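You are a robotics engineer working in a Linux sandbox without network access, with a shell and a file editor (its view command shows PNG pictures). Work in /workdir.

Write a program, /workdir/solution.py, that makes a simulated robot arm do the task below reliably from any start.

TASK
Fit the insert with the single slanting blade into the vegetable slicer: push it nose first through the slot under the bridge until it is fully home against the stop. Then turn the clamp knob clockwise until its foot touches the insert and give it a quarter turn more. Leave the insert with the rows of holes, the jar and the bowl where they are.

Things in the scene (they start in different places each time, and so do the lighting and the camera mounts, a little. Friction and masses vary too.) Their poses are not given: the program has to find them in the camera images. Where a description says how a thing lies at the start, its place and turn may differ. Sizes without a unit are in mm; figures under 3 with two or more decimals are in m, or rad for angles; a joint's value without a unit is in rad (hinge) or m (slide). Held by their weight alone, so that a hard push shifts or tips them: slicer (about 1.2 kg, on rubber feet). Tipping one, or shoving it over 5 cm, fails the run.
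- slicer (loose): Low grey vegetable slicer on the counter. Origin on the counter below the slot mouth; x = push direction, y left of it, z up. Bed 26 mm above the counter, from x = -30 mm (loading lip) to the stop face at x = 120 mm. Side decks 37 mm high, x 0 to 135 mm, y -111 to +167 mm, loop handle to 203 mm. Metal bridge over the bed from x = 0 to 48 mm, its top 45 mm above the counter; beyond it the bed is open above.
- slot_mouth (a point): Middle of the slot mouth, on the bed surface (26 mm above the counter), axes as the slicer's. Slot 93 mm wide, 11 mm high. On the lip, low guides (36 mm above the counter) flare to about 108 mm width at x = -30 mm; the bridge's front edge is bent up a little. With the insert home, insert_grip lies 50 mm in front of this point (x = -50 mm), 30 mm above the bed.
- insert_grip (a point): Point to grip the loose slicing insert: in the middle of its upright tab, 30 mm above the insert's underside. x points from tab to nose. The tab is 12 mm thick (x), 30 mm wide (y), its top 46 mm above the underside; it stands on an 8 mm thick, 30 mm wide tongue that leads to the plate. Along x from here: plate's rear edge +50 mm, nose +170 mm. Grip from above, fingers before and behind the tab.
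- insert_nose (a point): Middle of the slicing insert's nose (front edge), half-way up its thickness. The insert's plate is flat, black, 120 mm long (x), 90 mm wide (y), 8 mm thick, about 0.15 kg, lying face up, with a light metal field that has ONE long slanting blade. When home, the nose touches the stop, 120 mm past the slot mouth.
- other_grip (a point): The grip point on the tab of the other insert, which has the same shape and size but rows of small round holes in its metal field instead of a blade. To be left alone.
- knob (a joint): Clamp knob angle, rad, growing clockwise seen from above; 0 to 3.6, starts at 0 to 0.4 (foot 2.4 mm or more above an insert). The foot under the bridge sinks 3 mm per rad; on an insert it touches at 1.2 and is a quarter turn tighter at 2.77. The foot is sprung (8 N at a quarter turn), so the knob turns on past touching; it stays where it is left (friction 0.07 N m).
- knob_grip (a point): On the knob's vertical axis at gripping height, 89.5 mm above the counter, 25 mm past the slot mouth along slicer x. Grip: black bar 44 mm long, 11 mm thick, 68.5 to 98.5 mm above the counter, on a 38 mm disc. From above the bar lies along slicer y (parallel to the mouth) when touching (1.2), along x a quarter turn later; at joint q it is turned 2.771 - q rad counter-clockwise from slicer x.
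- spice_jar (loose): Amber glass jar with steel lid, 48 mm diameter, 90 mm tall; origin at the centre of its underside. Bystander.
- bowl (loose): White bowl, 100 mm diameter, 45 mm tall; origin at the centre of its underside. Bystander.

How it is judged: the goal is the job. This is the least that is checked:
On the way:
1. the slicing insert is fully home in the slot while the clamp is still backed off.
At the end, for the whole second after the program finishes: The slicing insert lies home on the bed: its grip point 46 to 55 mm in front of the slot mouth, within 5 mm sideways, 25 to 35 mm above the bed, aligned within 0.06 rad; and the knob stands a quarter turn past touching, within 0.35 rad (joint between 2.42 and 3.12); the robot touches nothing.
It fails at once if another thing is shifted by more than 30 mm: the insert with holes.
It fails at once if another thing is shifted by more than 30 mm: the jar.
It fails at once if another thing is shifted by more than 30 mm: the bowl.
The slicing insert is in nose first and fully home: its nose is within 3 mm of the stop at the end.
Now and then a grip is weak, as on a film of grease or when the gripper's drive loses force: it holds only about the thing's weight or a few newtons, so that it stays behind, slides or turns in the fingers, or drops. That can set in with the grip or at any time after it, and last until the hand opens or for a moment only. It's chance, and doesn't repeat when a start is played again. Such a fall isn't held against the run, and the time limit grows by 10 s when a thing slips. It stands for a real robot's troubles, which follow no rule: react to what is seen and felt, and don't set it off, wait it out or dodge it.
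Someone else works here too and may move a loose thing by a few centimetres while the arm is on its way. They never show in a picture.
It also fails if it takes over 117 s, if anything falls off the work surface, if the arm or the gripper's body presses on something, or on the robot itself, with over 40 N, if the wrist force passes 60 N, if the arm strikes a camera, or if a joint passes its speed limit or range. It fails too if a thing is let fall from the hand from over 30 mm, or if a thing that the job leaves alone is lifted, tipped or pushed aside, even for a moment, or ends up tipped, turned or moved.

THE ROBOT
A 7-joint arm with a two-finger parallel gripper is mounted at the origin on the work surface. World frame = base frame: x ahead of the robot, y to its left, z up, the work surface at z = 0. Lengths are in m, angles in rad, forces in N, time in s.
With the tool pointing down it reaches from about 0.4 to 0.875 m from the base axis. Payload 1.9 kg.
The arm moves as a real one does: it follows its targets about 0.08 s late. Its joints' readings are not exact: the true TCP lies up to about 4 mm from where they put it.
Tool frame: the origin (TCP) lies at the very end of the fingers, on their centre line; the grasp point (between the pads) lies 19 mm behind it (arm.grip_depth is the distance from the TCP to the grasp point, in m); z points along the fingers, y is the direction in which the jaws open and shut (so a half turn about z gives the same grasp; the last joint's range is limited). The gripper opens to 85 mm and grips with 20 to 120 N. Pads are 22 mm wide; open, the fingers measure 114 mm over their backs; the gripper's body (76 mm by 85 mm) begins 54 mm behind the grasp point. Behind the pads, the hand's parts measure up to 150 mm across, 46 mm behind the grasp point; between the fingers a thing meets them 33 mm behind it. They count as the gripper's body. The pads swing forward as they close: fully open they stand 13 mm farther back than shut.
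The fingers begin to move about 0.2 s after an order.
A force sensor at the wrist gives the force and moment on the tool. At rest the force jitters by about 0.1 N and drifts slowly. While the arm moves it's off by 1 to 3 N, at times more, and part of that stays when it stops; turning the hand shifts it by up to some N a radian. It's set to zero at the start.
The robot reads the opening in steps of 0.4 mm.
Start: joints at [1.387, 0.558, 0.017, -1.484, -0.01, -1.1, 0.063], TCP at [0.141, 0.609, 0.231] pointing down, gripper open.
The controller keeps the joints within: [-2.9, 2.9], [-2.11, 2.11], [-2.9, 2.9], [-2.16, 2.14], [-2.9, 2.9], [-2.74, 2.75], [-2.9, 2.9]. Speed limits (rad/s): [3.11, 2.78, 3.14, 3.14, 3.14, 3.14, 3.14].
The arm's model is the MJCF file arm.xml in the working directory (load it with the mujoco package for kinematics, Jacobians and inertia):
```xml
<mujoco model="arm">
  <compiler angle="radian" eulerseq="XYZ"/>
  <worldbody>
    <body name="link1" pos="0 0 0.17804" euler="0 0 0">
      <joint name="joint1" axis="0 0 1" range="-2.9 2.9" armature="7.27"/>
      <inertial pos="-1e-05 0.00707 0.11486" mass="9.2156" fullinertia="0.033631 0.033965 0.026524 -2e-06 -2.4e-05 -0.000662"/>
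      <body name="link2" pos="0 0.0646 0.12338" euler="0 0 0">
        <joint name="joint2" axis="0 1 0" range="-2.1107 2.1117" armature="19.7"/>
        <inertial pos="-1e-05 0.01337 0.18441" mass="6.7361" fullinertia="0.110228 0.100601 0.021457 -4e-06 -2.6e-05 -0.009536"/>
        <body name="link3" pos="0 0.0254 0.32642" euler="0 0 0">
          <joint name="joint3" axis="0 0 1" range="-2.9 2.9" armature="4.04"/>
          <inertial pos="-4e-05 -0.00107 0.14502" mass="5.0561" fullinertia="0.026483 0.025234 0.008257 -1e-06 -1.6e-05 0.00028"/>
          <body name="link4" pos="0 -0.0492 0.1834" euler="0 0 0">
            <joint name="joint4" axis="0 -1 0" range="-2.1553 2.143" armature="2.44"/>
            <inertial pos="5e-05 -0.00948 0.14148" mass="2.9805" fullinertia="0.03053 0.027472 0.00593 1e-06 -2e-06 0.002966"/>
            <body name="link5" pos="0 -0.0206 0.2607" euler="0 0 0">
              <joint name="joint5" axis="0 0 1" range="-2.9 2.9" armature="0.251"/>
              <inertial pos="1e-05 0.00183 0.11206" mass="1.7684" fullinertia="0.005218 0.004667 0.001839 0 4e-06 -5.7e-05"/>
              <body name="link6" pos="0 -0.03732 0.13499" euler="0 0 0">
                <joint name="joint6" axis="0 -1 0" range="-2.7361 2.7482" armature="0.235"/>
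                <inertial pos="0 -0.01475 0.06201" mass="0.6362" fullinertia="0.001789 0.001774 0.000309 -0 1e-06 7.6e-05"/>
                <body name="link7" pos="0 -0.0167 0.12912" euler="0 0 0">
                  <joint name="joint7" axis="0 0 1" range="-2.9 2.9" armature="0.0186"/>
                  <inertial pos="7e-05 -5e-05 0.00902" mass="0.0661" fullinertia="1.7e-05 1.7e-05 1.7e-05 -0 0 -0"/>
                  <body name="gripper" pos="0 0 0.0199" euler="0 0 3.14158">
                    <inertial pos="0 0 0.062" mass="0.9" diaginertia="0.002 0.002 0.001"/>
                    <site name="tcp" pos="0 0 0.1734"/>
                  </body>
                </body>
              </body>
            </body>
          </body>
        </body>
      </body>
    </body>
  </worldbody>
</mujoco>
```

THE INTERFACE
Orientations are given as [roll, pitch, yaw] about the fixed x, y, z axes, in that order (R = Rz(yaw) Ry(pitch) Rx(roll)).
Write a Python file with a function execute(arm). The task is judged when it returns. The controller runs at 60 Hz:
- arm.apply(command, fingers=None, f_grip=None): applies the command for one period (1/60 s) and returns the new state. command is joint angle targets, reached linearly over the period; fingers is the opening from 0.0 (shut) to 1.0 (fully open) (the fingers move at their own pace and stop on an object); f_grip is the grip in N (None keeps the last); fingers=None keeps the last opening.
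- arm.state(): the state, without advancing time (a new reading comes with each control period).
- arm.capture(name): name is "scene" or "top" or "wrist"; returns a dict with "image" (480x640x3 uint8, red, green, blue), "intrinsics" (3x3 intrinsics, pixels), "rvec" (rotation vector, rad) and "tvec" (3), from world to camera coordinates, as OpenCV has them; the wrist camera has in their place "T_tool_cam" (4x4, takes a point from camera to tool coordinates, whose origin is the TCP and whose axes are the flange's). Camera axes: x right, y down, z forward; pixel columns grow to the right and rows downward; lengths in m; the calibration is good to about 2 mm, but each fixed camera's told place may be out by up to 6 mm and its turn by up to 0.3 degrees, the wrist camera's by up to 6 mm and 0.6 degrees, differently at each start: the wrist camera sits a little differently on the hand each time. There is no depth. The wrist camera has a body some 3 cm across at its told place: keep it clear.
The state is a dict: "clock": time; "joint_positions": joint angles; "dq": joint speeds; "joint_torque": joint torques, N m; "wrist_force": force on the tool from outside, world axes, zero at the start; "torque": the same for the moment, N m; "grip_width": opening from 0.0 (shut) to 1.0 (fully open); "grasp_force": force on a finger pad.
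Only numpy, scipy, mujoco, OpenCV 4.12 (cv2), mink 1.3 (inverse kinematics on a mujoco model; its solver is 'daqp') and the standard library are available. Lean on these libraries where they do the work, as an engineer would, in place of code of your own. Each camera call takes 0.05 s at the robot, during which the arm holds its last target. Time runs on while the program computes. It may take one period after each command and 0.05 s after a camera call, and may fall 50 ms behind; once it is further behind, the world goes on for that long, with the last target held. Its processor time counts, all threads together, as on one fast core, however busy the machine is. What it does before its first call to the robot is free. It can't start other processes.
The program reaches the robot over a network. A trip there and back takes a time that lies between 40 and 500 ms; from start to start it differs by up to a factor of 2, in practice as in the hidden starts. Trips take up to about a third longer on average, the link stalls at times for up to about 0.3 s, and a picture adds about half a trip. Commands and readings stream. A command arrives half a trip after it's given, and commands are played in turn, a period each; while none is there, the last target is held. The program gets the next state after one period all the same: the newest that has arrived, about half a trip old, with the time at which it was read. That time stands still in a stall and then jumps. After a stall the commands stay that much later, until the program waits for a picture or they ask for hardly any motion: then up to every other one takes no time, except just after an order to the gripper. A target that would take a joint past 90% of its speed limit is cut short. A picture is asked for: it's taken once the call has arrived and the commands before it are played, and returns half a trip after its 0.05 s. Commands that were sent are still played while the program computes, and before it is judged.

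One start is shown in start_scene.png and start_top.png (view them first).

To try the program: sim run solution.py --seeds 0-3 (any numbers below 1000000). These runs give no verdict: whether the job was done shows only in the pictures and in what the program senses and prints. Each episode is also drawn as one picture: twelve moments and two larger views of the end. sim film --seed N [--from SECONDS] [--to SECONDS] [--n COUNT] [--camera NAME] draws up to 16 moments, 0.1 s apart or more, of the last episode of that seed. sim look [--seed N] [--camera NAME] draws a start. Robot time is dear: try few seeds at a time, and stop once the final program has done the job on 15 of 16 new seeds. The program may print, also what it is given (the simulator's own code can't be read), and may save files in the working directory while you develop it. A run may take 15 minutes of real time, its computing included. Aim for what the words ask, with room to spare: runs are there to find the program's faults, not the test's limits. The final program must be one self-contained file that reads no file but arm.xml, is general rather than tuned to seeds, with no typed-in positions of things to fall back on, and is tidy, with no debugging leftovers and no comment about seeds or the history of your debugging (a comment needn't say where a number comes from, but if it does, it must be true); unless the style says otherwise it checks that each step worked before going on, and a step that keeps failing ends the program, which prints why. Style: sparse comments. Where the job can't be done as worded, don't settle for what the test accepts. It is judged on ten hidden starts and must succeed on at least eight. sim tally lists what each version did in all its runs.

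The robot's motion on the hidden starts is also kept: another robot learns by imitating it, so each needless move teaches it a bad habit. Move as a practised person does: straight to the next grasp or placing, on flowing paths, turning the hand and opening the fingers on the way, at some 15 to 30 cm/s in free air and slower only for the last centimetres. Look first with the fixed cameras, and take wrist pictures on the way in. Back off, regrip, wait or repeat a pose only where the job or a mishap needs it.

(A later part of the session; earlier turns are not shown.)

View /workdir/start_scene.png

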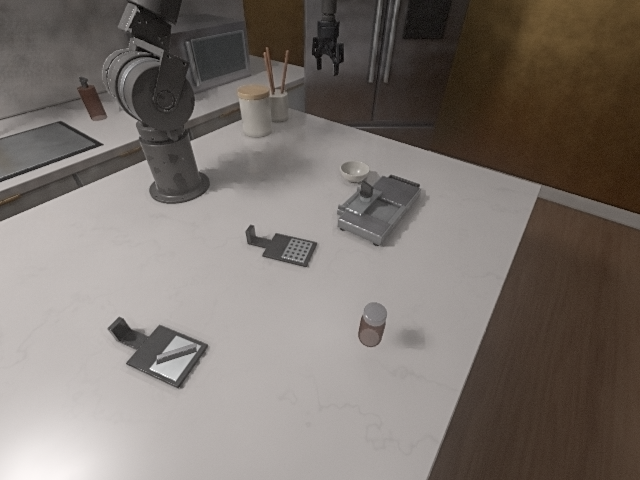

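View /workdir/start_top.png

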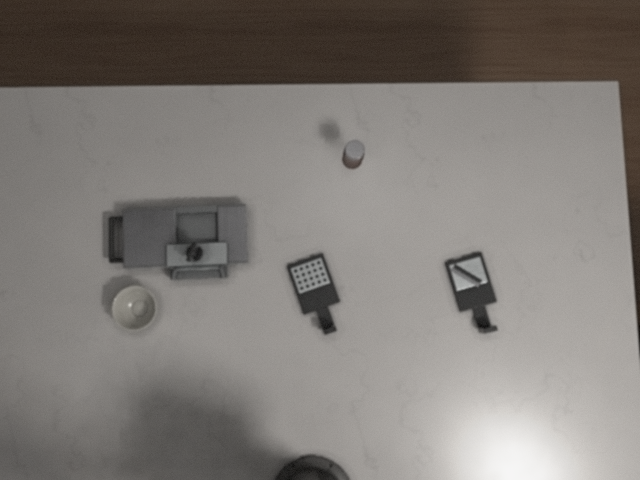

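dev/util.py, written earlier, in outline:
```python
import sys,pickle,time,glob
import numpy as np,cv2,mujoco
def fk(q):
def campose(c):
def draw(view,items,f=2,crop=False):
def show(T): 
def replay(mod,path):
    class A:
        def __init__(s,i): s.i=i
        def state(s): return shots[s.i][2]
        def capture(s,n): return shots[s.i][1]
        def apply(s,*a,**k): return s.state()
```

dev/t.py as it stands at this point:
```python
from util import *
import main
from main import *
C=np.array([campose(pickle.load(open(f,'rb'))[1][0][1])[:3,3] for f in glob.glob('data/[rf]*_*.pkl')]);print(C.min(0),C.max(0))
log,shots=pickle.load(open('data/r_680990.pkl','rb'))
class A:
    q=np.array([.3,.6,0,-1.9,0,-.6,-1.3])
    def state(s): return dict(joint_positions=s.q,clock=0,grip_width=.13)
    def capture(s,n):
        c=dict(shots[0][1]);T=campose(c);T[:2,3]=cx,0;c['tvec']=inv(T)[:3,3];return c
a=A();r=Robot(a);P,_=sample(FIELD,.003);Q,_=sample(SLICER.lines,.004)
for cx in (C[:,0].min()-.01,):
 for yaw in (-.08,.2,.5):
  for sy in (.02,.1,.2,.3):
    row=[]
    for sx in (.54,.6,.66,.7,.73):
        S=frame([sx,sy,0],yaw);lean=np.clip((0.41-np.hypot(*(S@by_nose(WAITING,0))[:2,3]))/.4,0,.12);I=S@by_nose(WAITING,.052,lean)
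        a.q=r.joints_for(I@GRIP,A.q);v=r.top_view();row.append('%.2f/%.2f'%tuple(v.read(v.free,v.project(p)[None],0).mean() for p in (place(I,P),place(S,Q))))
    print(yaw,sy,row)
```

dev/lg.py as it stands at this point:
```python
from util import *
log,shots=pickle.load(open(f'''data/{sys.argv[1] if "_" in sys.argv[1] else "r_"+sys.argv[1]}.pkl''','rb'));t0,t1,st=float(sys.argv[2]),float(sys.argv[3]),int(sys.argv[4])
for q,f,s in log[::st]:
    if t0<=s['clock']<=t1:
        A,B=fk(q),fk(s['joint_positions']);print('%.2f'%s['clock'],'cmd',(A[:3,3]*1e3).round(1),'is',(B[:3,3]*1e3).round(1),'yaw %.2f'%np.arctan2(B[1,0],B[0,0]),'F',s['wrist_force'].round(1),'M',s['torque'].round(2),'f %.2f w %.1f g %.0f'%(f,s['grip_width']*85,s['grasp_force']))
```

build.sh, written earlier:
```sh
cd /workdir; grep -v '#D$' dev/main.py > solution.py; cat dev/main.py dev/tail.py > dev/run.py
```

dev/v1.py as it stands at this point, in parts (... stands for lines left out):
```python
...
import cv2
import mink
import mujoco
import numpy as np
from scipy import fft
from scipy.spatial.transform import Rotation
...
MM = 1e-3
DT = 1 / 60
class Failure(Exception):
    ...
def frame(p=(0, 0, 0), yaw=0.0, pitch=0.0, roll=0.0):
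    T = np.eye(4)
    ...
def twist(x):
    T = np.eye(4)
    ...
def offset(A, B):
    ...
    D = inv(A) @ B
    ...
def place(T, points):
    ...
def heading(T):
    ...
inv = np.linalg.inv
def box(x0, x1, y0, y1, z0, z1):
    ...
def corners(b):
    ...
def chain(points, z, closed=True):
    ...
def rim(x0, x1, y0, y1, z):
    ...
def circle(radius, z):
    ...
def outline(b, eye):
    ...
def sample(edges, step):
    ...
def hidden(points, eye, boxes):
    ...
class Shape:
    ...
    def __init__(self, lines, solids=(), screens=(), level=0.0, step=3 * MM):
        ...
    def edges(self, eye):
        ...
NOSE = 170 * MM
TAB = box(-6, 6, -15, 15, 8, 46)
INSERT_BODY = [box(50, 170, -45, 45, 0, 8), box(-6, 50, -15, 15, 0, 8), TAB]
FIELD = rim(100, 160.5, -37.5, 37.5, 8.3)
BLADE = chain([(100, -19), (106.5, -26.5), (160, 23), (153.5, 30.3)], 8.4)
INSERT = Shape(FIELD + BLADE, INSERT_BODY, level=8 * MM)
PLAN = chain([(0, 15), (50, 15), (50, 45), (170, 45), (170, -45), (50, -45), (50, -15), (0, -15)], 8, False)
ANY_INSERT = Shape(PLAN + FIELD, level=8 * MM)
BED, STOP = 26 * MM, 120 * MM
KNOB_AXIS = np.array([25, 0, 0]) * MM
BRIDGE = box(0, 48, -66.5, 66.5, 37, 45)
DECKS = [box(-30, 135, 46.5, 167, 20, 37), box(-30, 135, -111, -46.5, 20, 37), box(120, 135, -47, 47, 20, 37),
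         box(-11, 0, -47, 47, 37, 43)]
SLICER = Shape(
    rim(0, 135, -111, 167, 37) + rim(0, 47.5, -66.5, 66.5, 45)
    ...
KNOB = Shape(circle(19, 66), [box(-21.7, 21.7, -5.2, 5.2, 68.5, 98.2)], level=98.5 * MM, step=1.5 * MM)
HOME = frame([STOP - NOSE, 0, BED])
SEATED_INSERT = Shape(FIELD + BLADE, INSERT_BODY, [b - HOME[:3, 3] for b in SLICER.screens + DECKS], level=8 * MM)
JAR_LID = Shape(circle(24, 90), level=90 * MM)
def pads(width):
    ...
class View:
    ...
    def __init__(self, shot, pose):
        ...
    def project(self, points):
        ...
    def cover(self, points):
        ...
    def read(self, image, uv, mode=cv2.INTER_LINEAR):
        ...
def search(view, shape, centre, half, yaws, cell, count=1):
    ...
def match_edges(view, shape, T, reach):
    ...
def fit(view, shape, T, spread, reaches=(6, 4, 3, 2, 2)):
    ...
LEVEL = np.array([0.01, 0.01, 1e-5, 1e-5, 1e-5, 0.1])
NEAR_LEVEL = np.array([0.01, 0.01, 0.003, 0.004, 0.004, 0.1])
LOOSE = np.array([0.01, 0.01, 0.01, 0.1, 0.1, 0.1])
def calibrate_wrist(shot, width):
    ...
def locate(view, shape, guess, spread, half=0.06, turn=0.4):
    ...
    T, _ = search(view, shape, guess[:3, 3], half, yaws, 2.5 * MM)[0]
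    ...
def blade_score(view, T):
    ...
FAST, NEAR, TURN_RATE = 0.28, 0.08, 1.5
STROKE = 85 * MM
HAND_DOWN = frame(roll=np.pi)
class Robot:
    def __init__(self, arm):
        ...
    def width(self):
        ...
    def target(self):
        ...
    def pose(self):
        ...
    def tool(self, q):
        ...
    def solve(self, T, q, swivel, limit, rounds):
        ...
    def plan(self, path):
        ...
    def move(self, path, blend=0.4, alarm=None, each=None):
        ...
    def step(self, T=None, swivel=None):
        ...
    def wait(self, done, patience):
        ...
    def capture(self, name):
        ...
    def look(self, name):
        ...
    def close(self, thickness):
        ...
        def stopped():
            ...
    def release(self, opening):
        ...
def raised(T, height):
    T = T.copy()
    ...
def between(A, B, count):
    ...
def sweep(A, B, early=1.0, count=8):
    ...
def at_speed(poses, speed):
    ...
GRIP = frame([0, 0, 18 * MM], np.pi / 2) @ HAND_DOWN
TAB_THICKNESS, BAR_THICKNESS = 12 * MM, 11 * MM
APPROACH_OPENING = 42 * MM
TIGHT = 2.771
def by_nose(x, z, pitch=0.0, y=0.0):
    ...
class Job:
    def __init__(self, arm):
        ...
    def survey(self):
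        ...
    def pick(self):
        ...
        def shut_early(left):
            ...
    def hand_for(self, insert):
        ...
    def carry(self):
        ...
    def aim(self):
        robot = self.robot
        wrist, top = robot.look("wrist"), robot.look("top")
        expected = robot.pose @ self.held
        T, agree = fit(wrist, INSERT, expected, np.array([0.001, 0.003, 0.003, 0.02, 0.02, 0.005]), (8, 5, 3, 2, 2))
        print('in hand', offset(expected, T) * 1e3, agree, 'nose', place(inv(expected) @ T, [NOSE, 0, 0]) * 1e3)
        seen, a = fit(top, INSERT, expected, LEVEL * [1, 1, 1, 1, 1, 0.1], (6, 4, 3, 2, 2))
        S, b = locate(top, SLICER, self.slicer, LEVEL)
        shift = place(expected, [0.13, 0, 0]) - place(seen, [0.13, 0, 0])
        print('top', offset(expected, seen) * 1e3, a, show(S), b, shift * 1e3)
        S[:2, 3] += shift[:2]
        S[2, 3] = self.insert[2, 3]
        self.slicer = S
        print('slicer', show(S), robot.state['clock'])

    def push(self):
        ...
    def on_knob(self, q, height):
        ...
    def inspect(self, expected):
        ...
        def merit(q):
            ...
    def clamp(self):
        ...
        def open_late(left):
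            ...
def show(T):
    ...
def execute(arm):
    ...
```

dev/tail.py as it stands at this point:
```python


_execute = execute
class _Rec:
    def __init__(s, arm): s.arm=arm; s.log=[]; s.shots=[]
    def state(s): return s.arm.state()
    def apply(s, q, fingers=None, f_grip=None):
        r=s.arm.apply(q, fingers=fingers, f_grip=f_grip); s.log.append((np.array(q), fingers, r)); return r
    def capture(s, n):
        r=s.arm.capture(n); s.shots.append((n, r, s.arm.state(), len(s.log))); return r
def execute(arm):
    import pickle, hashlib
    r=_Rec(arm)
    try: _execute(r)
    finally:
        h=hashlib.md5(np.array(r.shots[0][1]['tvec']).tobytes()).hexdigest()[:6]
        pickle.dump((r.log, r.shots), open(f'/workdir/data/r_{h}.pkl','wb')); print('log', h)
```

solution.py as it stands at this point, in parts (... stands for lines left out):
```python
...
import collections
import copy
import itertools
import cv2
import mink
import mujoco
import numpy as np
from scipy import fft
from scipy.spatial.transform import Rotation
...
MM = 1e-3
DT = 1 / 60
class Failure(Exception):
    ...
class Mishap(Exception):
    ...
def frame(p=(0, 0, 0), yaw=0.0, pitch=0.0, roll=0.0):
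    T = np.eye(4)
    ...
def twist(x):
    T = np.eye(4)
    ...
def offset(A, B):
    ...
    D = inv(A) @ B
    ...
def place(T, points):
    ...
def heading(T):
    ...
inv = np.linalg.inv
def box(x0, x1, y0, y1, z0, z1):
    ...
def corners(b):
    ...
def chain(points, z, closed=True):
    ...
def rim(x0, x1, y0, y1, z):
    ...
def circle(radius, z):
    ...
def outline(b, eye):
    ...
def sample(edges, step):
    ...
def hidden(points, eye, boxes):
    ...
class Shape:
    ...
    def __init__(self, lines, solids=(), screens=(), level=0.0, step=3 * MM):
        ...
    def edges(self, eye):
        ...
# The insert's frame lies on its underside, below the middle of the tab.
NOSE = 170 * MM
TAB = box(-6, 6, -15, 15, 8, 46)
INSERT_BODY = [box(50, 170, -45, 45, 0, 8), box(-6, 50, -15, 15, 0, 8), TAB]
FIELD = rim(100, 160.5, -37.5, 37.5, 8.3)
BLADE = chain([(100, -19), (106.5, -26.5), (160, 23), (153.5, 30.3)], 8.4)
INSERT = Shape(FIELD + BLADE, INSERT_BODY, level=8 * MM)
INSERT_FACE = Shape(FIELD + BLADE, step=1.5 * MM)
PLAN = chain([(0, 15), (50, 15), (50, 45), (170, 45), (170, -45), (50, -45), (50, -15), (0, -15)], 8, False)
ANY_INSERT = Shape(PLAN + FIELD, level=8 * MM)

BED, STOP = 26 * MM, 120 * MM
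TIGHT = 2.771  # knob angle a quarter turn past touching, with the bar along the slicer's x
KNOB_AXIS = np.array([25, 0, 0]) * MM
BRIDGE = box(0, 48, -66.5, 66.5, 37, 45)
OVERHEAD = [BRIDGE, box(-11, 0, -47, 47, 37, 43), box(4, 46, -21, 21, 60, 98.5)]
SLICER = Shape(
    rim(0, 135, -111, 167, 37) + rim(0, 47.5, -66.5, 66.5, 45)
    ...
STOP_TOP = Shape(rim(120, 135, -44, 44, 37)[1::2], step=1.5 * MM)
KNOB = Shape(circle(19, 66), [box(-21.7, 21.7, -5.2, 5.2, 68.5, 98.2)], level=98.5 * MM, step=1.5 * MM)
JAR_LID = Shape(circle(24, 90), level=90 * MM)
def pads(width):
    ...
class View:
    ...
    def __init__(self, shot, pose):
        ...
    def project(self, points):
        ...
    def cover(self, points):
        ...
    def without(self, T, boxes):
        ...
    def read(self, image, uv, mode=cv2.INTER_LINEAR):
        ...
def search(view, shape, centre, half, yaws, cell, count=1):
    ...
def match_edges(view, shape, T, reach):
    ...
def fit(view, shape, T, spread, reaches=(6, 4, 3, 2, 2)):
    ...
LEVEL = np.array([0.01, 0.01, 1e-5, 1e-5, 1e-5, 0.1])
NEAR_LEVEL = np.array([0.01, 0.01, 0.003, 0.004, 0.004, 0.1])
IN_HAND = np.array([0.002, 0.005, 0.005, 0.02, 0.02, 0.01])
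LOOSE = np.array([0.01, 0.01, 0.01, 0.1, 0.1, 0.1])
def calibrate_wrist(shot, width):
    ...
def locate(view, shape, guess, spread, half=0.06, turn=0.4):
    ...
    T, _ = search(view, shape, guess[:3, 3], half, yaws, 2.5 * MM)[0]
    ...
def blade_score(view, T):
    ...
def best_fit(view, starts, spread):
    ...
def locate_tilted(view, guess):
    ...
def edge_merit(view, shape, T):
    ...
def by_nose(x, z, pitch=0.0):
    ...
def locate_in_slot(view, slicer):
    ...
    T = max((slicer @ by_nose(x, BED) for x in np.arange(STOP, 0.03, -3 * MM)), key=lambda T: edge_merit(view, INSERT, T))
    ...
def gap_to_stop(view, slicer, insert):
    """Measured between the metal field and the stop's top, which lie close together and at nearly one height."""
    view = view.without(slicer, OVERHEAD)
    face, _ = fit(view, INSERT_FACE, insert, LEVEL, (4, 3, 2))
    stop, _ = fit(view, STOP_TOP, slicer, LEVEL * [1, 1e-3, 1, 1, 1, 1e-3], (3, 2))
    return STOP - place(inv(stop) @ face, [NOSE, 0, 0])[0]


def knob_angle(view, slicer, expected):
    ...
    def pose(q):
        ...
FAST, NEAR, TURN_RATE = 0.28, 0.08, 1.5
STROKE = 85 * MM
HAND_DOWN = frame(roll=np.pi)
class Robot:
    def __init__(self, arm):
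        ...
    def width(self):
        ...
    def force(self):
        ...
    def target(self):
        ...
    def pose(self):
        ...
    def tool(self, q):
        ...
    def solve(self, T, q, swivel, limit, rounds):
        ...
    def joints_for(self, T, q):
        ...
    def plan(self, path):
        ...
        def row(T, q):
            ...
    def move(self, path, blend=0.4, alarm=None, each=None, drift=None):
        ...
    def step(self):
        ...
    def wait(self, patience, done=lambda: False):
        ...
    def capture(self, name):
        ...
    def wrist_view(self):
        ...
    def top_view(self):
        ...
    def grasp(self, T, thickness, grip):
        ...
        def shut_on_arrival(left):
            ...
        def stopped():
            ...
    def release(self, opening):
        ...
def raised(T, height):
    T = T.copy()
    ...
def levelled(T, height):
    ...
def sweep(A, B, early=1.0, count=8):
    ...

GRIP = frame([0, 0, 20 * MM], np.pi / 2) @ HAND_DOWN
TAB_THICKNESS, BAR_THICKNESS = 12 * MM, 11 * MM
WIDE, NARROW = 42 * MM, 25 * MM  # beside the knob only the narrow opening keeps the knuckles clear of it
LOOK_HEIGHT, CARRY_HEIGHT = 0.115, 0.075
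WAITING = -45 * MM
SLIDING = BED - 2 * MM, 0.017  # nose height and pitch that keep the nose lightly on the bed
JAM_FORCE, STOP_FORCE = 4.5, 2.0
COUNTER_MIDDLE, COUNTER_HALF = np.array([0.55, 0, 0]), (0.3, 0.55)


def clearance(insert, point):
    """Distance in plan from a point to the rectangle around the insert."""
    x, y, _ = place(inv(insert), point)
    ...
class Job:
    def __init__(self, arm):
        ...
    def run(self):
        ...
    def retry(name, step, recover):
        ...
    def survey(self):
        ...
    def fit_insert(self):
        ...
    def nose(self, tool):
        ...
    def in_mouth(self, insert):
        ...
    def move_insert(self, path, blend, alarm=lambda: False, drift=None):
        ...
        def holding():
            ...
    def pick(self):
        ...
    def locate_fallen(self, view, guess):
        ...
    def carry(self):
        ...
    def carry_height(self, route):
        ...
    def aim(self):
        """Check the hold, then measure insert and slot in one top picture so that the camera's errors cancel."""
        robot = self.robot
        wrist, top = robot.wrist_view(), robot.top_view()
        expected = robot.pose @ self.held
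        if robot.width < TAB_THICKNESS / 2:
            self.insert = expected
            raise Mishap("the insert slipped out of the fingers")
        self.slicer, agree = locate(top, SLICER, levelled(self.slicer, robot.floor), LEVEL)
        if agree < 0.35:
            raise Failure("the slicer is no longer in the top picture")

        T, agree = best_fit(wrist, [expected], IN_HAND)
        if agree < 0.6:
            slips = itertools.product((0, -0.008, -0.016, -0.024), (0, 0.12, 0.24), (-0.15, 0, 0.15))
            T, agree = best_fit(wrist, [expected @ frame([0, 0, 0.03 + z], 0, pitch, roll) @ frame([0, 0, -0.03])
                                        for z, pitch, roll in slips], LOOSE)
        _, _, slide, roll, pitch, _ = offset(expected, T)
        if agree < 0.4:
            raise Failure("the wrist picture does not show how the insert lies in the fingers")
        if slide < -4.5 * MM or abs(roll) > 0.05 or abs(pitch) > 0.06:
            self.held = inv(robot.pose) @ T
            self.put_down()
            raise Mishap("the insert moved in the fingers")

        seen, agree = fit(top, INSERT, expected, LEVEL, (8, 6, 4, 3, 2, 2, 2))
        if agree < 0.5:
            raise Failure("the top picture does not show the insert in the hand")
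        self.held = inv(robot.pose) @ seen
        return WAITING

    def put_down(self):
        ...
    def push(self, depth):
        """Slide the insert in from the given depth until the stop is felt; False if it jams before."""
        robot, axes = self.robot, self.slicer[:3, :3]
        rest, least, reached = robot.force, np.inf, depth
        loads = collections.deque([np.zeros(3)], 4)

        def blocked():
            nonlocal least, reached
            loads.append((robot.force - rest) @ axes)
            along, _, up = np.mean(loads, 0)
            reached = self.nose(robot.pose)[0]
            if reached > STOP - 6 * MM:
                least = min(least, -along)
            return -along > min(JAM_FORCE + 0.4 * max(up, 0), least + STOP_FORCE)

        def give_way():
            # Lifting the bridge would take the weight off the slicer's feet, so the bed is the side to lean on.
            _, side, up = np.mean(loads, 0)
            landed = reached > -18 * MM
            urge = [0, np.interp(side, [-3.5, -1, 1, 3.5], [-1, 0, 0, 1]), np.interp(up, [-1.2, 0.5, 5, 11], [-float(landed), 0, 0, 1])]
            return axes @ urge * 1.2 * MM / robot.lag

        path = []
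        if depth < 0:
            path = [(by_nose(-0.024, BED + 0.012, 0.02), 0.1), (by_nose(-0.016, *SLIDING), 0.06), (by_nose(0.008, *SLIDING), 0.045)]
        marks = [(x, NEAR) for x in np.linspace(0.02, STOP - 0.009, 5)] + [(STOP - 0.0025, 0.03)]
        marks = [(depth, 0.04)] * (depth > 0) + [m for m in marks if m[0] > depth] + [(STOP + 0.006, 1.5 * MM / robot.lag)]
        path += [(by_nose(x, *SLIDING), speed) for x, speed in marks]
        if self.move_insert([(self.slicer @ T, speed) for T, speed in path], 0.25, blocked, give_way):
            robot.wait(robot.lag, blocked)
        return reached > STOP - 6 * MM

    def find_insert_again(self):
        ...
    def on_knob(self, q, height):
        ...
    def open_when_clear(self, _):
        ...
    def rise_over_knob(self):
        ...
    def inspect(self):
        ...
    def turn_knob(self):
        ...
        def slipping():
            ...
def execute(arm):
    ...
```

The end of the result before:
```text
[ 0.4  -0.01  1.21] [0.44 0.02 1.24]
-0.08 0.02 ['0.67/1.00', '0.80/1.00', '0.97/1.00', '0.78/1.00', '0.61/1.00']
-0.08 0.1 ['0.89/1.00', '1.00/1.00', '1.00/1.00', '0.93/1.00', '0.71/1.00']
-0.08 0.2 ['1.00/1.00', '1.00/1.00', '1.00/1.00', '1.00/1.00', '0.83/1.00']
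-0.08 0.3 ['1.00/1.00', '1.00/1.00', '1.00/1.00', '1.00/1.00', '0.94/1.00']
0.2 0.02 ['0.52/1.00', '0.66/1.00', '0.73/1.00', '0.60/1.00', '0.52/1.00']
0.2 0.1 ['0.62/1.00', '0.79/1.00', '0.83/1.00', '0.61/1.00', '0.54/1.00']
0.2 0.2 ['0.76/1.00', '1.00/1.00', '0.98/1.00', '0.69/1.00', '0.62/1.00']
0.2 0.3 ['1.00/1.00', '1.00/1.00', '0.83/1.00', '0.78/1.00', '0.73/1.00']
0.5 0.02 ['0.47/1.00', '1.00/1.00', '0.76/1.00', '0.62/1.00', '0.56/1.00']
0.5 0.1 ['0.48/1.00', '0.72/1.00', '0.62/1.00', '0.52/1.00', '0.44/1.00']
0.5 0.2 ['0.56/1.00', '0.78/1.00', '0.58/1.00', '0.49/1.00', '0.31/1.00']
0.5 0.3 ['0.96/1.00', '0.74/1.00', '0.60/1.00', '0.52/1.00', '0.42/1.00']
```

```bash
cd /workdir; python - <<'E'
s=open('dev/main.py').read()
def rep(a,b):
    global s
    assert s.count(a)==1,a
    s=s.replace(a,b)
def cut(a,b,new):
    global s
    i=s.index(a);j=s.index(b,i);s=s[:i]+new+s[j:]
cut("        seen, agree = fit(top, INSERT, expected","        print('top'",'''        steady = LEVEL * [1, 1, 1, 1, 1, 0.15]
        seen, _ = fit(top, INSERT, expected, steady * [1, 1, 1, 1, 1, 0.1], (8, 6, 4, 3))
        seen, agree = fit(top, INSERT_FIELD, seen, steady, (3, 2, 2, 2))
''')
rep("INSERT_FACE = Shape(FIELD + BLADE, step=1.5 * MM)","INSERT_FIELD = Shape(FIELD, step=1.5 * MM)")
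rep("face, _ = fit(view, INSERT_FACE,","face, _ = fit(view, INSERT_FIELD,")
rep("JAM_FORCE, STOP_FORCE = 4.5, 2.0","JAM_FORCE, STOP_FORCE = 3.0, 2.0")
cut("        rest, least, reached = ","        def give_way",'''        rest, width, least, reached = robot.force, robot.width, np.inf, depth
        loads = collections.deque([np.zeros(3)], 4)

        def blocked():
            nonlocal least, reached
            loads.append((robot.force - rest) @ axes)
            along, side, up = np.mean(loads, 0)
            reached = self.nose(robot.pose)[0]
            if reached > STOP - 6 * MM:
                least = min(least, -along)
            friction = 0.3 * (abs(side) + max(up, 0))
            return -along > min(JAM_FORCE + friction, least + STOP_FORCE) or robot.width > width + 2.5 * MM

''')
cut("        path = []\n        if depth < 0","        path += [(by_nose(x, *SLIDING)",'''        # Forces arrive late, so each speed is set by how far the slicer may be shoved before the arm can stop.
        entering, sliding, creeping = np.array([16, 28, 2]) * MM / (robot.lag + 0.1)
        marks = [(-0.016, 0.06), (0.015, entering)] + [(x, sliding) for x in np.linspace(0.035, STOP - 0.009, 4)]
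        marks = [m for m in marks + [(STOP - 0.0025, 0.03)] if m[0] > depth] + [(STOP + 0.006, creeping)]
        path = [(by_nose(depth, *SLIDING), 0.04) if depth > 0 else (by_nose(-0.024, BED + 0.012, 0.02), 0.1)]
''')
open('dev/main.py','w').write(s)
E
sh dev/build.sh
cat > dev/t.py <<'E'
from util import *
import main
from main import *
for f in sorted(glob.glob('data/r_*')+glob.glob('data/f?_*')):
    log,shots,V=replay(main,f);top=V(0);S,_=search(top,SLICER,COUNTER_MIDDLE,COUNTER_HALF,np.arange(-.3,.7,.06),.005)[0];r=[]
    for i in (-2,-1):
        if shots[i][0]!='wrist': continue
        v=V(i);S,a=locate(v,SLICER,S,NEAR_LEVEL);T,b=locate_in_slot(v,S);r.append(gap_to_stop(v,S,T)*1e3)
    print(f,np.round(r,1))
E
python dev/t.py;  sim run dev/run.py --seeds 10-13 | grep -vE "calib|survey|  knob |closed"
```

```text
data/fa_45e434.pkl [0.5 0.7]
data/fb_f5b29f.pkl [0.9 1. ]
data/r_32ba3f.pkl [0.1 0.7]
data/r_5fbf52.pkl [0.4 1. ]
data/r_680990.pkl [0.3 0.9]
data/r_72cfea.pkl [0.1 0.4]
data/r_81be3f.pkl [0.4 1.3]
data/r_ad7b37.pkl [0.1 0.8]
data/r_c18e4a.pkl [0.1 0.9]
data/r_f2bad7.pkl [0.5 0.3]
seed 10: ran (29.24 s, 1.31 s of it while the program computed)
  peaks (forces smoothed over 0.04 s; joint_speed as a share of its limit): {'wrist_N': 18.9, 'joint_speed': 0.47}
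  printed:
    insert [ 420.8 -294.5   -4.1   -0.     0.6  109.1] 0.9046242774566474 0.9388476806888455 moved [ 5.47 -1.91 -4.07 -0.02  0.58 20.9 ]
    carry over []
    slicer [690.6  73.2  -0.    0.    0.    6.8] 0.7972027972027972 10.3333
    in hand [ 2.15 -2.77 -5.02  7.46 -9.18 -2.51] 0.7352941176470589
    fitting the insert: the insert moved in the fingers
    again [ 462.5 -139.    -0.     0.     0.   130.5] 0.6982188 0.7111716621253406 -0.0028555373045886035
    again [466.   73.8  -0.    0.    0.  -12.6] 0.5545492 0.9754098360655737 0.9318665217080101
    fallen [(array([469.2,  75.4,  -2.5,   0.2,   0.5,   6. ]), np.float64(0.8848314606741573)), (array([469.3,  75.1,  -4.2,  13.3, -12. ,   8.6]), np.float64(0.9353932584269663))]
    insert [469.2  75.4  -2.5   0.2   0.5   6. ] 0.8848314606741573 0.9509879892831035 moved [ 3.23  1.7   1.59  0.15  0.49 18.57]
    slicer [690.5  73.1  -0.    0.    0.    8.7] 0.8037383177570093 16.725
    in hand [  1.72  -1.96  -1.89   7.15 -12.76   1.09] 0.7151515151515152
    top [-1.34 -4.66  0.    0.   -0.   -4.93] 1.0
    pushed 119.14016955370765 [-2.93 -0.58  3.14] 0.8124213953108197 nose [119.13   0.73  23.08] 20.5833
    inspect [693.8  76.6  -4.   -0.8   2.3  34.5] 0.8205882352941176 insert [ -2.02   2.1    0.     0.    -0.   -16.84] 0.7323232323232324 knob 0.3366714761020666
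    gap 0.7758547657336634
    inspect [695.3  78.6  -0.7   1.7  -0.9  32.5] 0.8467532467532467 insert [ -1.12   1.76   0.     0.     0.   -16.72] 0.8695652173913043 knob 2.7537764688131228
    gap 1.4596078560819015
    done: the insert is home and clamped
    log ddf2e0
seed 11: ran (22.8 s, 0.89 s of it while the program computed)
  peaks (forces smoothed over 0.04 s; joint_speed as a share of its limit): {'wrist_N': 18.72, 'joint_speed': 0.48}
  printed:
    insert [ 454.1  -22.1   -1.9    0.4    0.  -398.5] 0.8032786885245902 0.9415602286732624 moved [ 7.06  3.07 -1.88  0.37  0.05 22.87]
    carry over []
    slicer [667.3  68.9  -0.   -0.    0.  -40.3] 0.8251748251748252 8.7333
    in hand [  2.28  -1.99  -2.51   0.26 -11.18  -1.46] 0.7956204379562044
    top [-7.82 -4.16  0.    0.   -0.   -2.2 ] 0.9722222222222222
    pushed 119.16277185917743 [-3.32 -0.01  5.21] 1.1399683514802206 nose [119.18  -0.14  23.53] 13.4083
    inspect [677.5  73.3  -4.   -1.3   1.4 -27.5] 0.9130434782608695 insert [-1.6   0.06 -0.    0.   -0.   -3.74] 0.7967032967032966 knob 0.08804247343091876
    gap 0.49662754548707166
    inspect [679.1  74.5  -1.2  -0.9  -0.6 -30.3] 0.8494897959183674 insert [-0.66  0.58  0.    0.    0.   -8.54] 0.8795620437956204 knob 2.7595333524540804
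    gap 0.4901756786282463
    done: the insert is home and clamped
    log 132618
seed 12: ran (26.42 s, 1.02 s of it while the program computed)
  peaks (forces smoothed over 0.04 s; joint_speed as a share of its limit): {'wrist_N': 31.76, 'joint_speed': 0.49}
  printed:
    insert [ 429.3 -372.5   -1.6    0.1   -0.1 -241.4] 0.8455056179775281 0.9504488757246718 moved [ 4.06 -4.27 -1.64  0.09 -0.1  11.73]
    carry over [0.099]
    slicer [506.8 325.2  -0.   -0.    0.   38. ] 0.8477751756440282 12.8667
    in hand [ 2.41 -2.56 -2.93  3.94 -6.12 -2.74] 0.6992481203007519
    top [ 2.55 -0.62  0.    0.   -0.   -2.53] 0.9555555555555556
    pushed 119.45794560257836 [-2.65 -0.08  3.89] 0.4239197982779159 nose [119.5   -0.12  23.43] 17.3583
    inspect [505.3 324.6  -3.4   0.3   0.8  49.2] 0.8558558558558559 insert [ -0.72   0.57  -0.    -0.     0.   -14.34] 0.7526881720430108 knob 0.37566351252114266
    gap 0.2853112874702801
    inspect [506.3 326.9  -1.3   0.9  -0.8  44.8] 0.8519480519480519 insert [-0.37 -0.94  0.    0.   -0.    0.78] 0.894927536231884 knob 2.7540000644031335
    gap 0.2474874105357905
    done: the insert is home and clamped
    log b7d5a6
seed 13: ran (25.1 s, 1.16 s of it while the program computed)
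  peaks (forces smoothed over 0.04 s; joint_speed as a share of its limit): {'wrist_N': 12.66, 'joint_speed': 0.48}; upsets: ['slice_insert was moved 32 mm at 4.9 s']
  printed:
    insert [ 511.7 -182.1   -3.5    0.2    0.4 -344. ] 0.8104575163398693 0.960485764299936 moved [ -7.61 -34.26  -3.48   0.24   0.43  20.65]
    carry over []
    slicer [583.  222.4  -0.   -0.    0.   93. ] 0.7873831775700935 10.8417
    in hand [  3.25  -2.57   0.27  10.17 -10.43  -2.71] 0.75
    top [ 4.35 -1.67  0.    0.   -0.   -1.54] 0.9611111111111111
    pushed 119.5060660561153 [-2.54  0.7   2.12] 0.29030097821903533 nose [119.59   0.25  22.74] 15.525
    inspect [579.8 224.1  -3.6  -1.4   4.7  90.3] 0.9436201780415431 insert [-1.12 -0.31 -0.    0.    0.    5.72] 0.7150259067357513 knob 0.2966301863452465
    gap 0.3550384951346297
    inspect [580.7 224.6  -1.3  -0.9  -0.3  93.1] 0.8392857142857143 insert [-0.36  0.01  0.    0.   -0.    3.01] 0.8327272727272728 knob 2.743582605177286
    gap 0.43390667863221766
    done: the insert is home and clamped
    log 3c616c
seed 10 drawn, picture: /workdir/pics/film_25_10.png
seed 11 drawn, picture: /workdir/pics/film_25_11.png
seed 12 drawn, picture: /workdir/pics/film_25_12.png
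seed 13 drawn, picture: /workdir/pics/film_25_13.png
4 run
```

```bash
cd /workdir; python dev/lg.py ddf2e0 7 10.4 9 | cut -c1-130; echo; python dev/lg.py b7d5a6 13 17.6 6 | cut -c1-130; cat > dev/t.py <<'E'
from util import *
import main
from main import *
for h in ('ddf2e0','132618','b7d5a6','3c616c'):
    log,shots,V=replay(main,f'data/r_{h}.pkl');F=np.array([l[2]['wrist_force'] for l in log]);i=np.linalg.norm(F,axis=1).argmax();print(h,log[i][2]['clock'],F[i])
    top=V(4);E=top.tool@inv(GRIP)@frame([0,0,.003]);T,a=fit(top,INSERT,E,LEVEL,(8,6,4,3,2,2,2))
    steady = LEVEL * [1, 1, 1, 1, 1, 0.15]
    T0, _ = fit(top, INSERT, E, steady * [1, 1, 1, 1, 1, 0.1], (8, 6, 4, 3))
    print([offset(E,x)[[0,1,5]]*1e3 for x in (T,fit(top,INSERT_FIELD,T,LEVEL,(3,2,2,2,2,2))[0],fit(top,INSERT_FIELD,T0,LEVEL,(3,2,2,2,2,2))[0],fit(top,INSERT_FIELD,T0,steady,(3,2,2,2))[0])])
E
python dev/t.py
```

```text
7.13 cmd [ 420.8 -294.5   15.9] is [ 420.6 -293.9   20.2] yaw 1.68 F [ 0.1 -0.7 -0.6] M [ 0.01 -0.01 -0.02] f 0.00 w 42.2 g 0
7.28 cmd [ 420.8 -294.5   15.9] is [ 420.4 -294.1   15.4] yaw 1.68 F [-0.2 -0.9 -0.3] M [ 0.01 -0.01 -0.02] f 0.00 w 37.2 g 0
7.42 cmd [ 420.8 -294.5   15.9] is [ 420.5 -294.3   15.4] yaw 1.68 F [-0.1 -0.7  0.2] M [ 0.   -0.02 -0.03] f 0.00 w 16.5 g 0
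7.58 cmd [ 420.8 -294.5   15.9] is [ 420.6 -294.4   15.5] yaw 1.68 F [-0.8  1.4 15.5] M [ 0.4  -0.28  0.03] f 0.00 w 11.1 g 61
7.72 cmd [ 420.8 -294.5   19.1] is [ 420.6 -294.4   15.5] yaw 1.68 F [-0.7  1.3 14.9] M [ 0.4  -0.29  0.04] f 0.00 w 11.1 g 61
7.88 cmd [ 421.1 -293.9   39.7] is [ 420.6 -294.4   15.5] yaw 1.68 F [-0.6  1.3 15.1] M [ 0.41 -0.29  0.04] f 0.00 w 11.1 g 61
8.03 cmd [ 425.2 -283.6   71.5] is [ 418.4 -293.    21. ] yaw 1.68 F [-0.2 -1.2 -3. ] M [-0.01  0.13 -0.02] f 0.00 w 11.1 g 58
8.18 cmd [ 436.3 -254.5   90.1] is [ 414.5 -290.1   48.2] yaw 1.67 F [-1.6 -0.9 -0.6] M [-0.08  0.15 -0.03] f 0.00 w 11.1 g 58
8.33 cmd [ 449.4 -215.9   94.4] is [ 421.  -274.7   78.4] yaw 1.66 F [-1.4 -1.2 -0. ] M [-0.08  0.14 -0.02] f 0.00 w 11.1 g 58
8.48 cmd [ 460.7 -175.6   94.6] is [ 440.6 -244.    93.4] yaw 1.65 F [ 1.2 -2.1  0.1] M [-0.06  0.   -0.03] f 0.00 w 11.1 g 58
8.63 cmd [ 469.8 -134.6   94.6] is [ 452.8 -203.6   94.5] yaw 1.65 F [-1.1 -0.3 -0.2] M [-0.    0.1  -0.03] f 0.00 w 11.1 g 58
8.78 cmd [476.4 -93.2  94.6] is [ 462.5 -162.5   93.9] yaw 1.64 F [ 0.  -0.9 -2.8] M [ 0.    0.09 -0.04] f 0.00 w 11.1 g 58
8.93 cmd [480.4 -51.4  94.6] is [ 471.  -121.5   93.9] yaw 1.62 F [-1.1 -0.5 -1.8] M [-0.01  0.1  -0.02] f 0.00 w 11.1 g 58
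9.07 cmd [481.6  -9.5  94.4] is [476.6 -82.3  93.9] yaw 1.61 F [-0.2 -0.7 -1.7] M [ 0.    0.1  -0.01] f 0.00 w 11.1 g 58
9.23 cmd [480.2  30.4  88.9] is [480.1 -38.2  93.9] yaw 1.60 F [ 0.3 -1.4 -1.3] M [ 0.01  0.09 -0.03] f 0.00 w 11.1 g 58
9.38 cmd [477.7  59.8  75.4] is [481.1   1.   93.4] yaw 1.59 F [-0.5 -0.4 -1.4] M [ 0.03  0.14 -0.02] f 0.00 w 11.5 g 44
9.53 cmd [476.6  70.3  68. ] is [481.2  40.8  87.4] yaw 1.58 F [-0.1  0.7 -0.2] M [ 0.07 -0.01 -0.02] f 0.00 w 10.7 g 65
9.68 cmd [476.5  71.   67.5] is [478.1  63.   73.8] yaw 1.58 F [-0.3  1.1 -1.7] M [ 0.09  0.12 -0.01] f 0.00 w 10.7 g 64

13.04 cmd [293.9 317.6  69.1] is [292.1 317.3  70.4] yaw 1.61 F [-0.1 -0.  -1.7] M [ 0.01  0.16 -0.  ] f 0.00 w 11.1 g 58
13.14 cmd [301.2 317.8  65.6] is [292.2 317.4  70.4] yaw 1.61 F [-0.4 -0.  -1.8] M [0.01 0.16 0.01] f 0.00 w 11.1 g 58
13.24 cmd [309.2 318.1  61.2] is [292.3 317.5  70.4] yaw 1.61 F [-0.3 -0.2 -1.8] M [-0.    0.16 -0.  ] f 0.00 w 11.1 g 58
13.34 cmd [313.5 318.3  56.1] is [293.6 317.   69.9] yaw 1.60 F [-1.  -0.1 -1.6] M [-0.03  0.26  0.  ] f 0.00 w 11.1 g 58
13.44 cmd [316.4 318.4  50.9] is [299.9 317.6  66.4] yaw 1.61 F [-0.3 -0.3 -2. ] M [-0.    0.16  0.02] f 0.00 w 11.1 g 58
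13.54 cmd [319.4 318.5  47.1] is [307.2 319.   62.1] yaw 1.61 F [-0.3 -0.7 -1.6] M [0.02 0.1  0.02] f 0.00 w 11.1 g 58
13.64 cmd [322.6 318.6  46.5] is [312.8 318.8  57.4] yaw 1.61 F [-0.3 -0.2 -2.1] M [0.01 0.12 0.01] f 0.00 w 11.1 g 58
13.74 cmd [325.9 318.7  46.5] is [316.3 317.9  51.6] yaw 1.61 F [ 0.  -1.1 -1.4] M [-0.    0.13  0.01] f 0.00 w 11.1 g 58
13.84 cmd [329.2 318.8  46.5] is [318.3 317.8  46.8] yaw 1.61 F [-1.1 -0.7  0.1] M [ 0.02  0.01 -0.02] f 0.00 w 11.1 g 59
13.94 cmd [332.5 319.   46.5] is [322.3 318.9  45.9] yaw 1.61 F [-1.2 -0.2  1.3] M [ 0.08 -0.16  0.01] f 0.00 w 11.1 g 59
14.04 cmd [335.8 319.1  46.5] is [326.9 320.   46.6] yaw 1.61 F [ 0.1 -0.2 -1.8] M [0.01 0.16 0.01] f 0.00 w 11.1 g 58
14.14 cmd [339.1 319.2  46.4] is [330.1 319.8  46.8] yaw 1.61 F [ 0.  -0.1 -1.7] M [-0.01  0.16  0.  ] f 0.00 w 11.1 g 58
14.24 cmd [342.4 319.4  46.4] is [333.1 319.6  46.7] yaw 1.61 F [ 0.1 -0.4 -1.3] M [0.01 0.08 0.01] f 0.00 w 11.1 g 59
14.34 cmd [345.7 319.5  46.4] is [336.3 319.5  46.6] yaw 1.61 F [-0.7 -0.5 -0.6] M [0.04 0.01 0.02] f 0.00 w 11.1 g 59
14.44 cmd [349.3 319.6  46.4] is [339.5 319.5  46.5] yaw 1.61 F [-0.7 -0.2 -0.5] M [ 0.07 -0.01  0.03] f 0.00 w 11.1 g 59
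14.54 cmd [354.3 319.8  46.4] is [342.7 319.5  46.5] yaw 1.61 F [-0.8 -0.1 -0.2] M [ 0.08 -0.05  0.03] f 0.00 w 11.1 g 59
14.64 cmd [360.1 320.   46.4] is [346.  319.6  46.4] yaw 1.61 F [-0.9  0.2  0.3] M [ 0.07 -0.05  0.02] f 0.00 w 11.1 g 59
14.74 cmd [365.8 320.2  46.4] is [349.5 319.7  46.5] yaw 1.61 F [-0.9  0.   0.5] M [ 0.08 -0.05  0.02] f 0.00 w 11.1 g 59
14.84 cmd [371.6 320.5  46.4] is [354.3 320.   46.5] yaw 1.61 F [-0.9 -0.2  0.3] M [0.08 0.   0.03] f 0.00 w 11.1 g 59
14.94 cmd [377.4 320.7  46.4] is [360.1 320.2  46.4] yaw 1.61 F [-0.8 -0.7  0.4] M [ 0.09 -0.08  0.03] f 0.00 w 11.1 g 59
15.04 cmd [383.2 320.9  46.4] is [366.  320.3  46.3] yaw 1.61 F [-1.2 -0.6  0.6] M [ 0.1  -0.13  0.02] f 0.00 w 11.1 g 59
15.14 cmd [388.9 321.1  46.4] is [371.7 320.5  46.3] yaw 1.61 F [-1.6  0.1  1. ] M [ 0.09 -0.13  0.03] f 0.00 w 11.1 g 59
15.24 cmd [394.7 321.3  46.4] is [377.5 320.8  46.4] yaw 1.61 F [-1.1 -0.2  0.5] M [ 0.1  -0.12  0.04] f 0.00 w 11.1 g 59
15.34 cmd [400.5 321.6  46.4] is [383.2 321.   46.4] yaw 1.61 F [-1.2 -0.2  0.6] M [ 0.1  -0.13  0.03] f 0.00 w 11.1 g 59
15.44 cmd [406.3 321.8  46.4] is [389.  321.2  46.4] yaw 1.61 F [-0.9  0.4  0.4] M [ 0.08 -0.13  0.02] f 0.00 w 11.1 g 59
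15.54 cmd [412.  322.   46.4] is [394.8 321.4  46.4] yaw 1.61 F [-1.  -0.4  1. ] M [ 0.1  -0.15  0.03] f 0.00 w 11.1 g 59
15.64 cmd [417.8 322.2  46.4] is [400.6 321.6  46.4] yaw 1.61 F [-1.2 -0.5  1.5] M [ 0.1  -0.15  0.03] f 0.00 w 11.1 g 59
15.74 cmd [423.6 322.4  46.4] is [406.3 321.9  46.4] yaw 1.61 F [-1.1 -0.2  0.9] M [ 0.09 -0.15  0.03] f 0.00 w 11.1 g 59
15.84 cmd [429.4 322.7  46.4] is [412.1 322.1  46.4] yaw 1.61 F [-1.8 -0.5  1. ] M [ 0.09 -0.15  0.02] f 0.00 w 11.1 g 59
15.94 cmd [435.1 322.9  46.4] is [417.9 322.3  46.4] yaw 1.61 F [-1.1 -0.6  1.4] M [ 0.1  -0.16  0.02] f 0.00 w 11.1 g 59
16.04 cmd [440.9 323.1  46.4] is [423.7 322.5  46.4] yaw 1.61 F [-0.8 -0.4  1.3] M [ 0.1  -0.16  0.05] f 0.00 w 11.1 g 59
16.14 cmd [445.9 323.3  46.4] is [429.4 322.8  46.4] yaw 1.61 F [-1.2 -0.5  1.3] M [ 0.11 -0.15  0.04] f 0.00 w 11.1 g 59
16.24 cmd [449.2 323.4  46.4] is [435.2 323.   46.4] yaw 1.61 F [-1.2 -0.1  1.6] M [ 0.11 -0.15  0.02] f 0.00 w 11.1 g 59
16.34 cmd [451.7 323.5  46.4] is [440.9 323.2  46.4] yaw 1.61 F [-0.8 -0.1  1.8] M [ 0.11 -0.18  0.03] f 0.00 w 11.1 g 59
16.44 cmd [452.6 323.5  46.4] is [446.  323.4  46.3] yaw 1.61 F [-1.1 -0.2  1.3] M [ 0.11 -0.22  0.04] f 0.00 w 11.1 g 59
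16.54 cmd [453.  323.6  46.4] is [449.4 323.4  46.2] yaw 1.61 F [-1.3  0.1  1.8] M [ 0.11 -0.23  0.03] f 0.00 w 11.1 g 59
16.64 cmd [453.4 323.6  46.4] is [451.7 323.5  46.3] yaw 1.61 F [-1.   0.1  1.3] M [ 0.1  -0.18  0.02] f 0.00 w 11.1 g 59
16.74 cmd [453.8 323.6  46.4] is [452.6 323.6  46.3] yaw 1.61 F [-1.1 -0.4  1.3] M [ 0.08 -0.16  0.02] f 0.00 w 11.1 g 59
16.84 cmd [454.2 323.6  46.4] is [452.9 323.7  46.4] yaw 1.61 F [-1.1 -0.4  1.1] M [ 0.09 -0.13  0.01] f 0.00 w 11.1 g 59
16.94 cmd [454.7 323.6  46.4] is [453.3 323.7  46.5] yaw 1.61 F [-1.  -0.3  0.8] M [ 0.08 -0.1   0.01] f 0.00 w 11.1 g 59
17.04 cmd [455.1 323.6  46.4] is [453.7 323.8  46.5] yaw 1.61 F [-1.1 -0.5  1.2] M [ 0.09 -0.13  0.03] f 0.00 w 11.1 g 59
17.14 cmd [455.5 323.7  46.4] is [454.1 323.7  46.4] yaw 1.61 F [-2.3 -0.7  1.4] M [ 0.08 -0.01  0.04] f 0.00 w 11.1 g 59
17.24 cmd [455.9 323.7  46.4] is [454.2 323.5  46.3] yaw 1.61 F [-4.1 -0.6  2.4] M [0.08 0.22 0.09] f 0.00 w 11.1 g 59
17.34 cmd [456.1 323.7  46.4] is [454.2 323.4  46.3] yaw 1.61 F [-6.6 -1.1  3.3] M [0.02 0.56 0.13] f 0.00 w 11.1 g 59
17.44 cmd [456.1 323.7  46.4] is [454.3 323.3  46.2] yaw 1.61 F [-7.2 -1.2  3.9] M [0.04 0.61 0.14] f 0.29 w 11.1 g 59
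17.54 cmd [456.1 323.7  46.4] is [454.8 323.4  46.2] yaw 1.61 F [-6.7 -1.2  3.4] M [0.01 0.6  0.13] f 0.29 w 11.1 g 59
ddf2e0 15.2833 [-1.95 -0.87 21.05]
[array([ -2.05,  -0.83, -32.11]), array([ -1.59,  -3.21, -17.24]), array([ -1.59,  -3.67, -13.69]), array([-1.56, -4.81, -4.67])]
132618 6.5917 [-5.79  2.   20.18]
[array([ -8.49,  -0.24, -25.85]), array([-7.89, -2.82, -8.89]), array([-7.89, -3.19, -6.21]), array([-7.9 , -3.72, -2.3 ])]
b7d5a6 22.7583 [-18.32  -1.6   27.8 ]
[array([  2.08,   2.17, -25.48]), array([  2.55,   0.87, -14.25]), array([  2.55,   0.42, -10.8 ]), array([ 2.52, -0.62, -2.79])]
3c616c 19.3667 [-6.38 -6.26 14.69]
[array([  4.06,   1.09, -17.74]), array([ 4.4 , -0.35, -8.6 ]), array([ 4.41, -0.69, -6.09]), array([ 4.44, -1.34, -1.31])]
```

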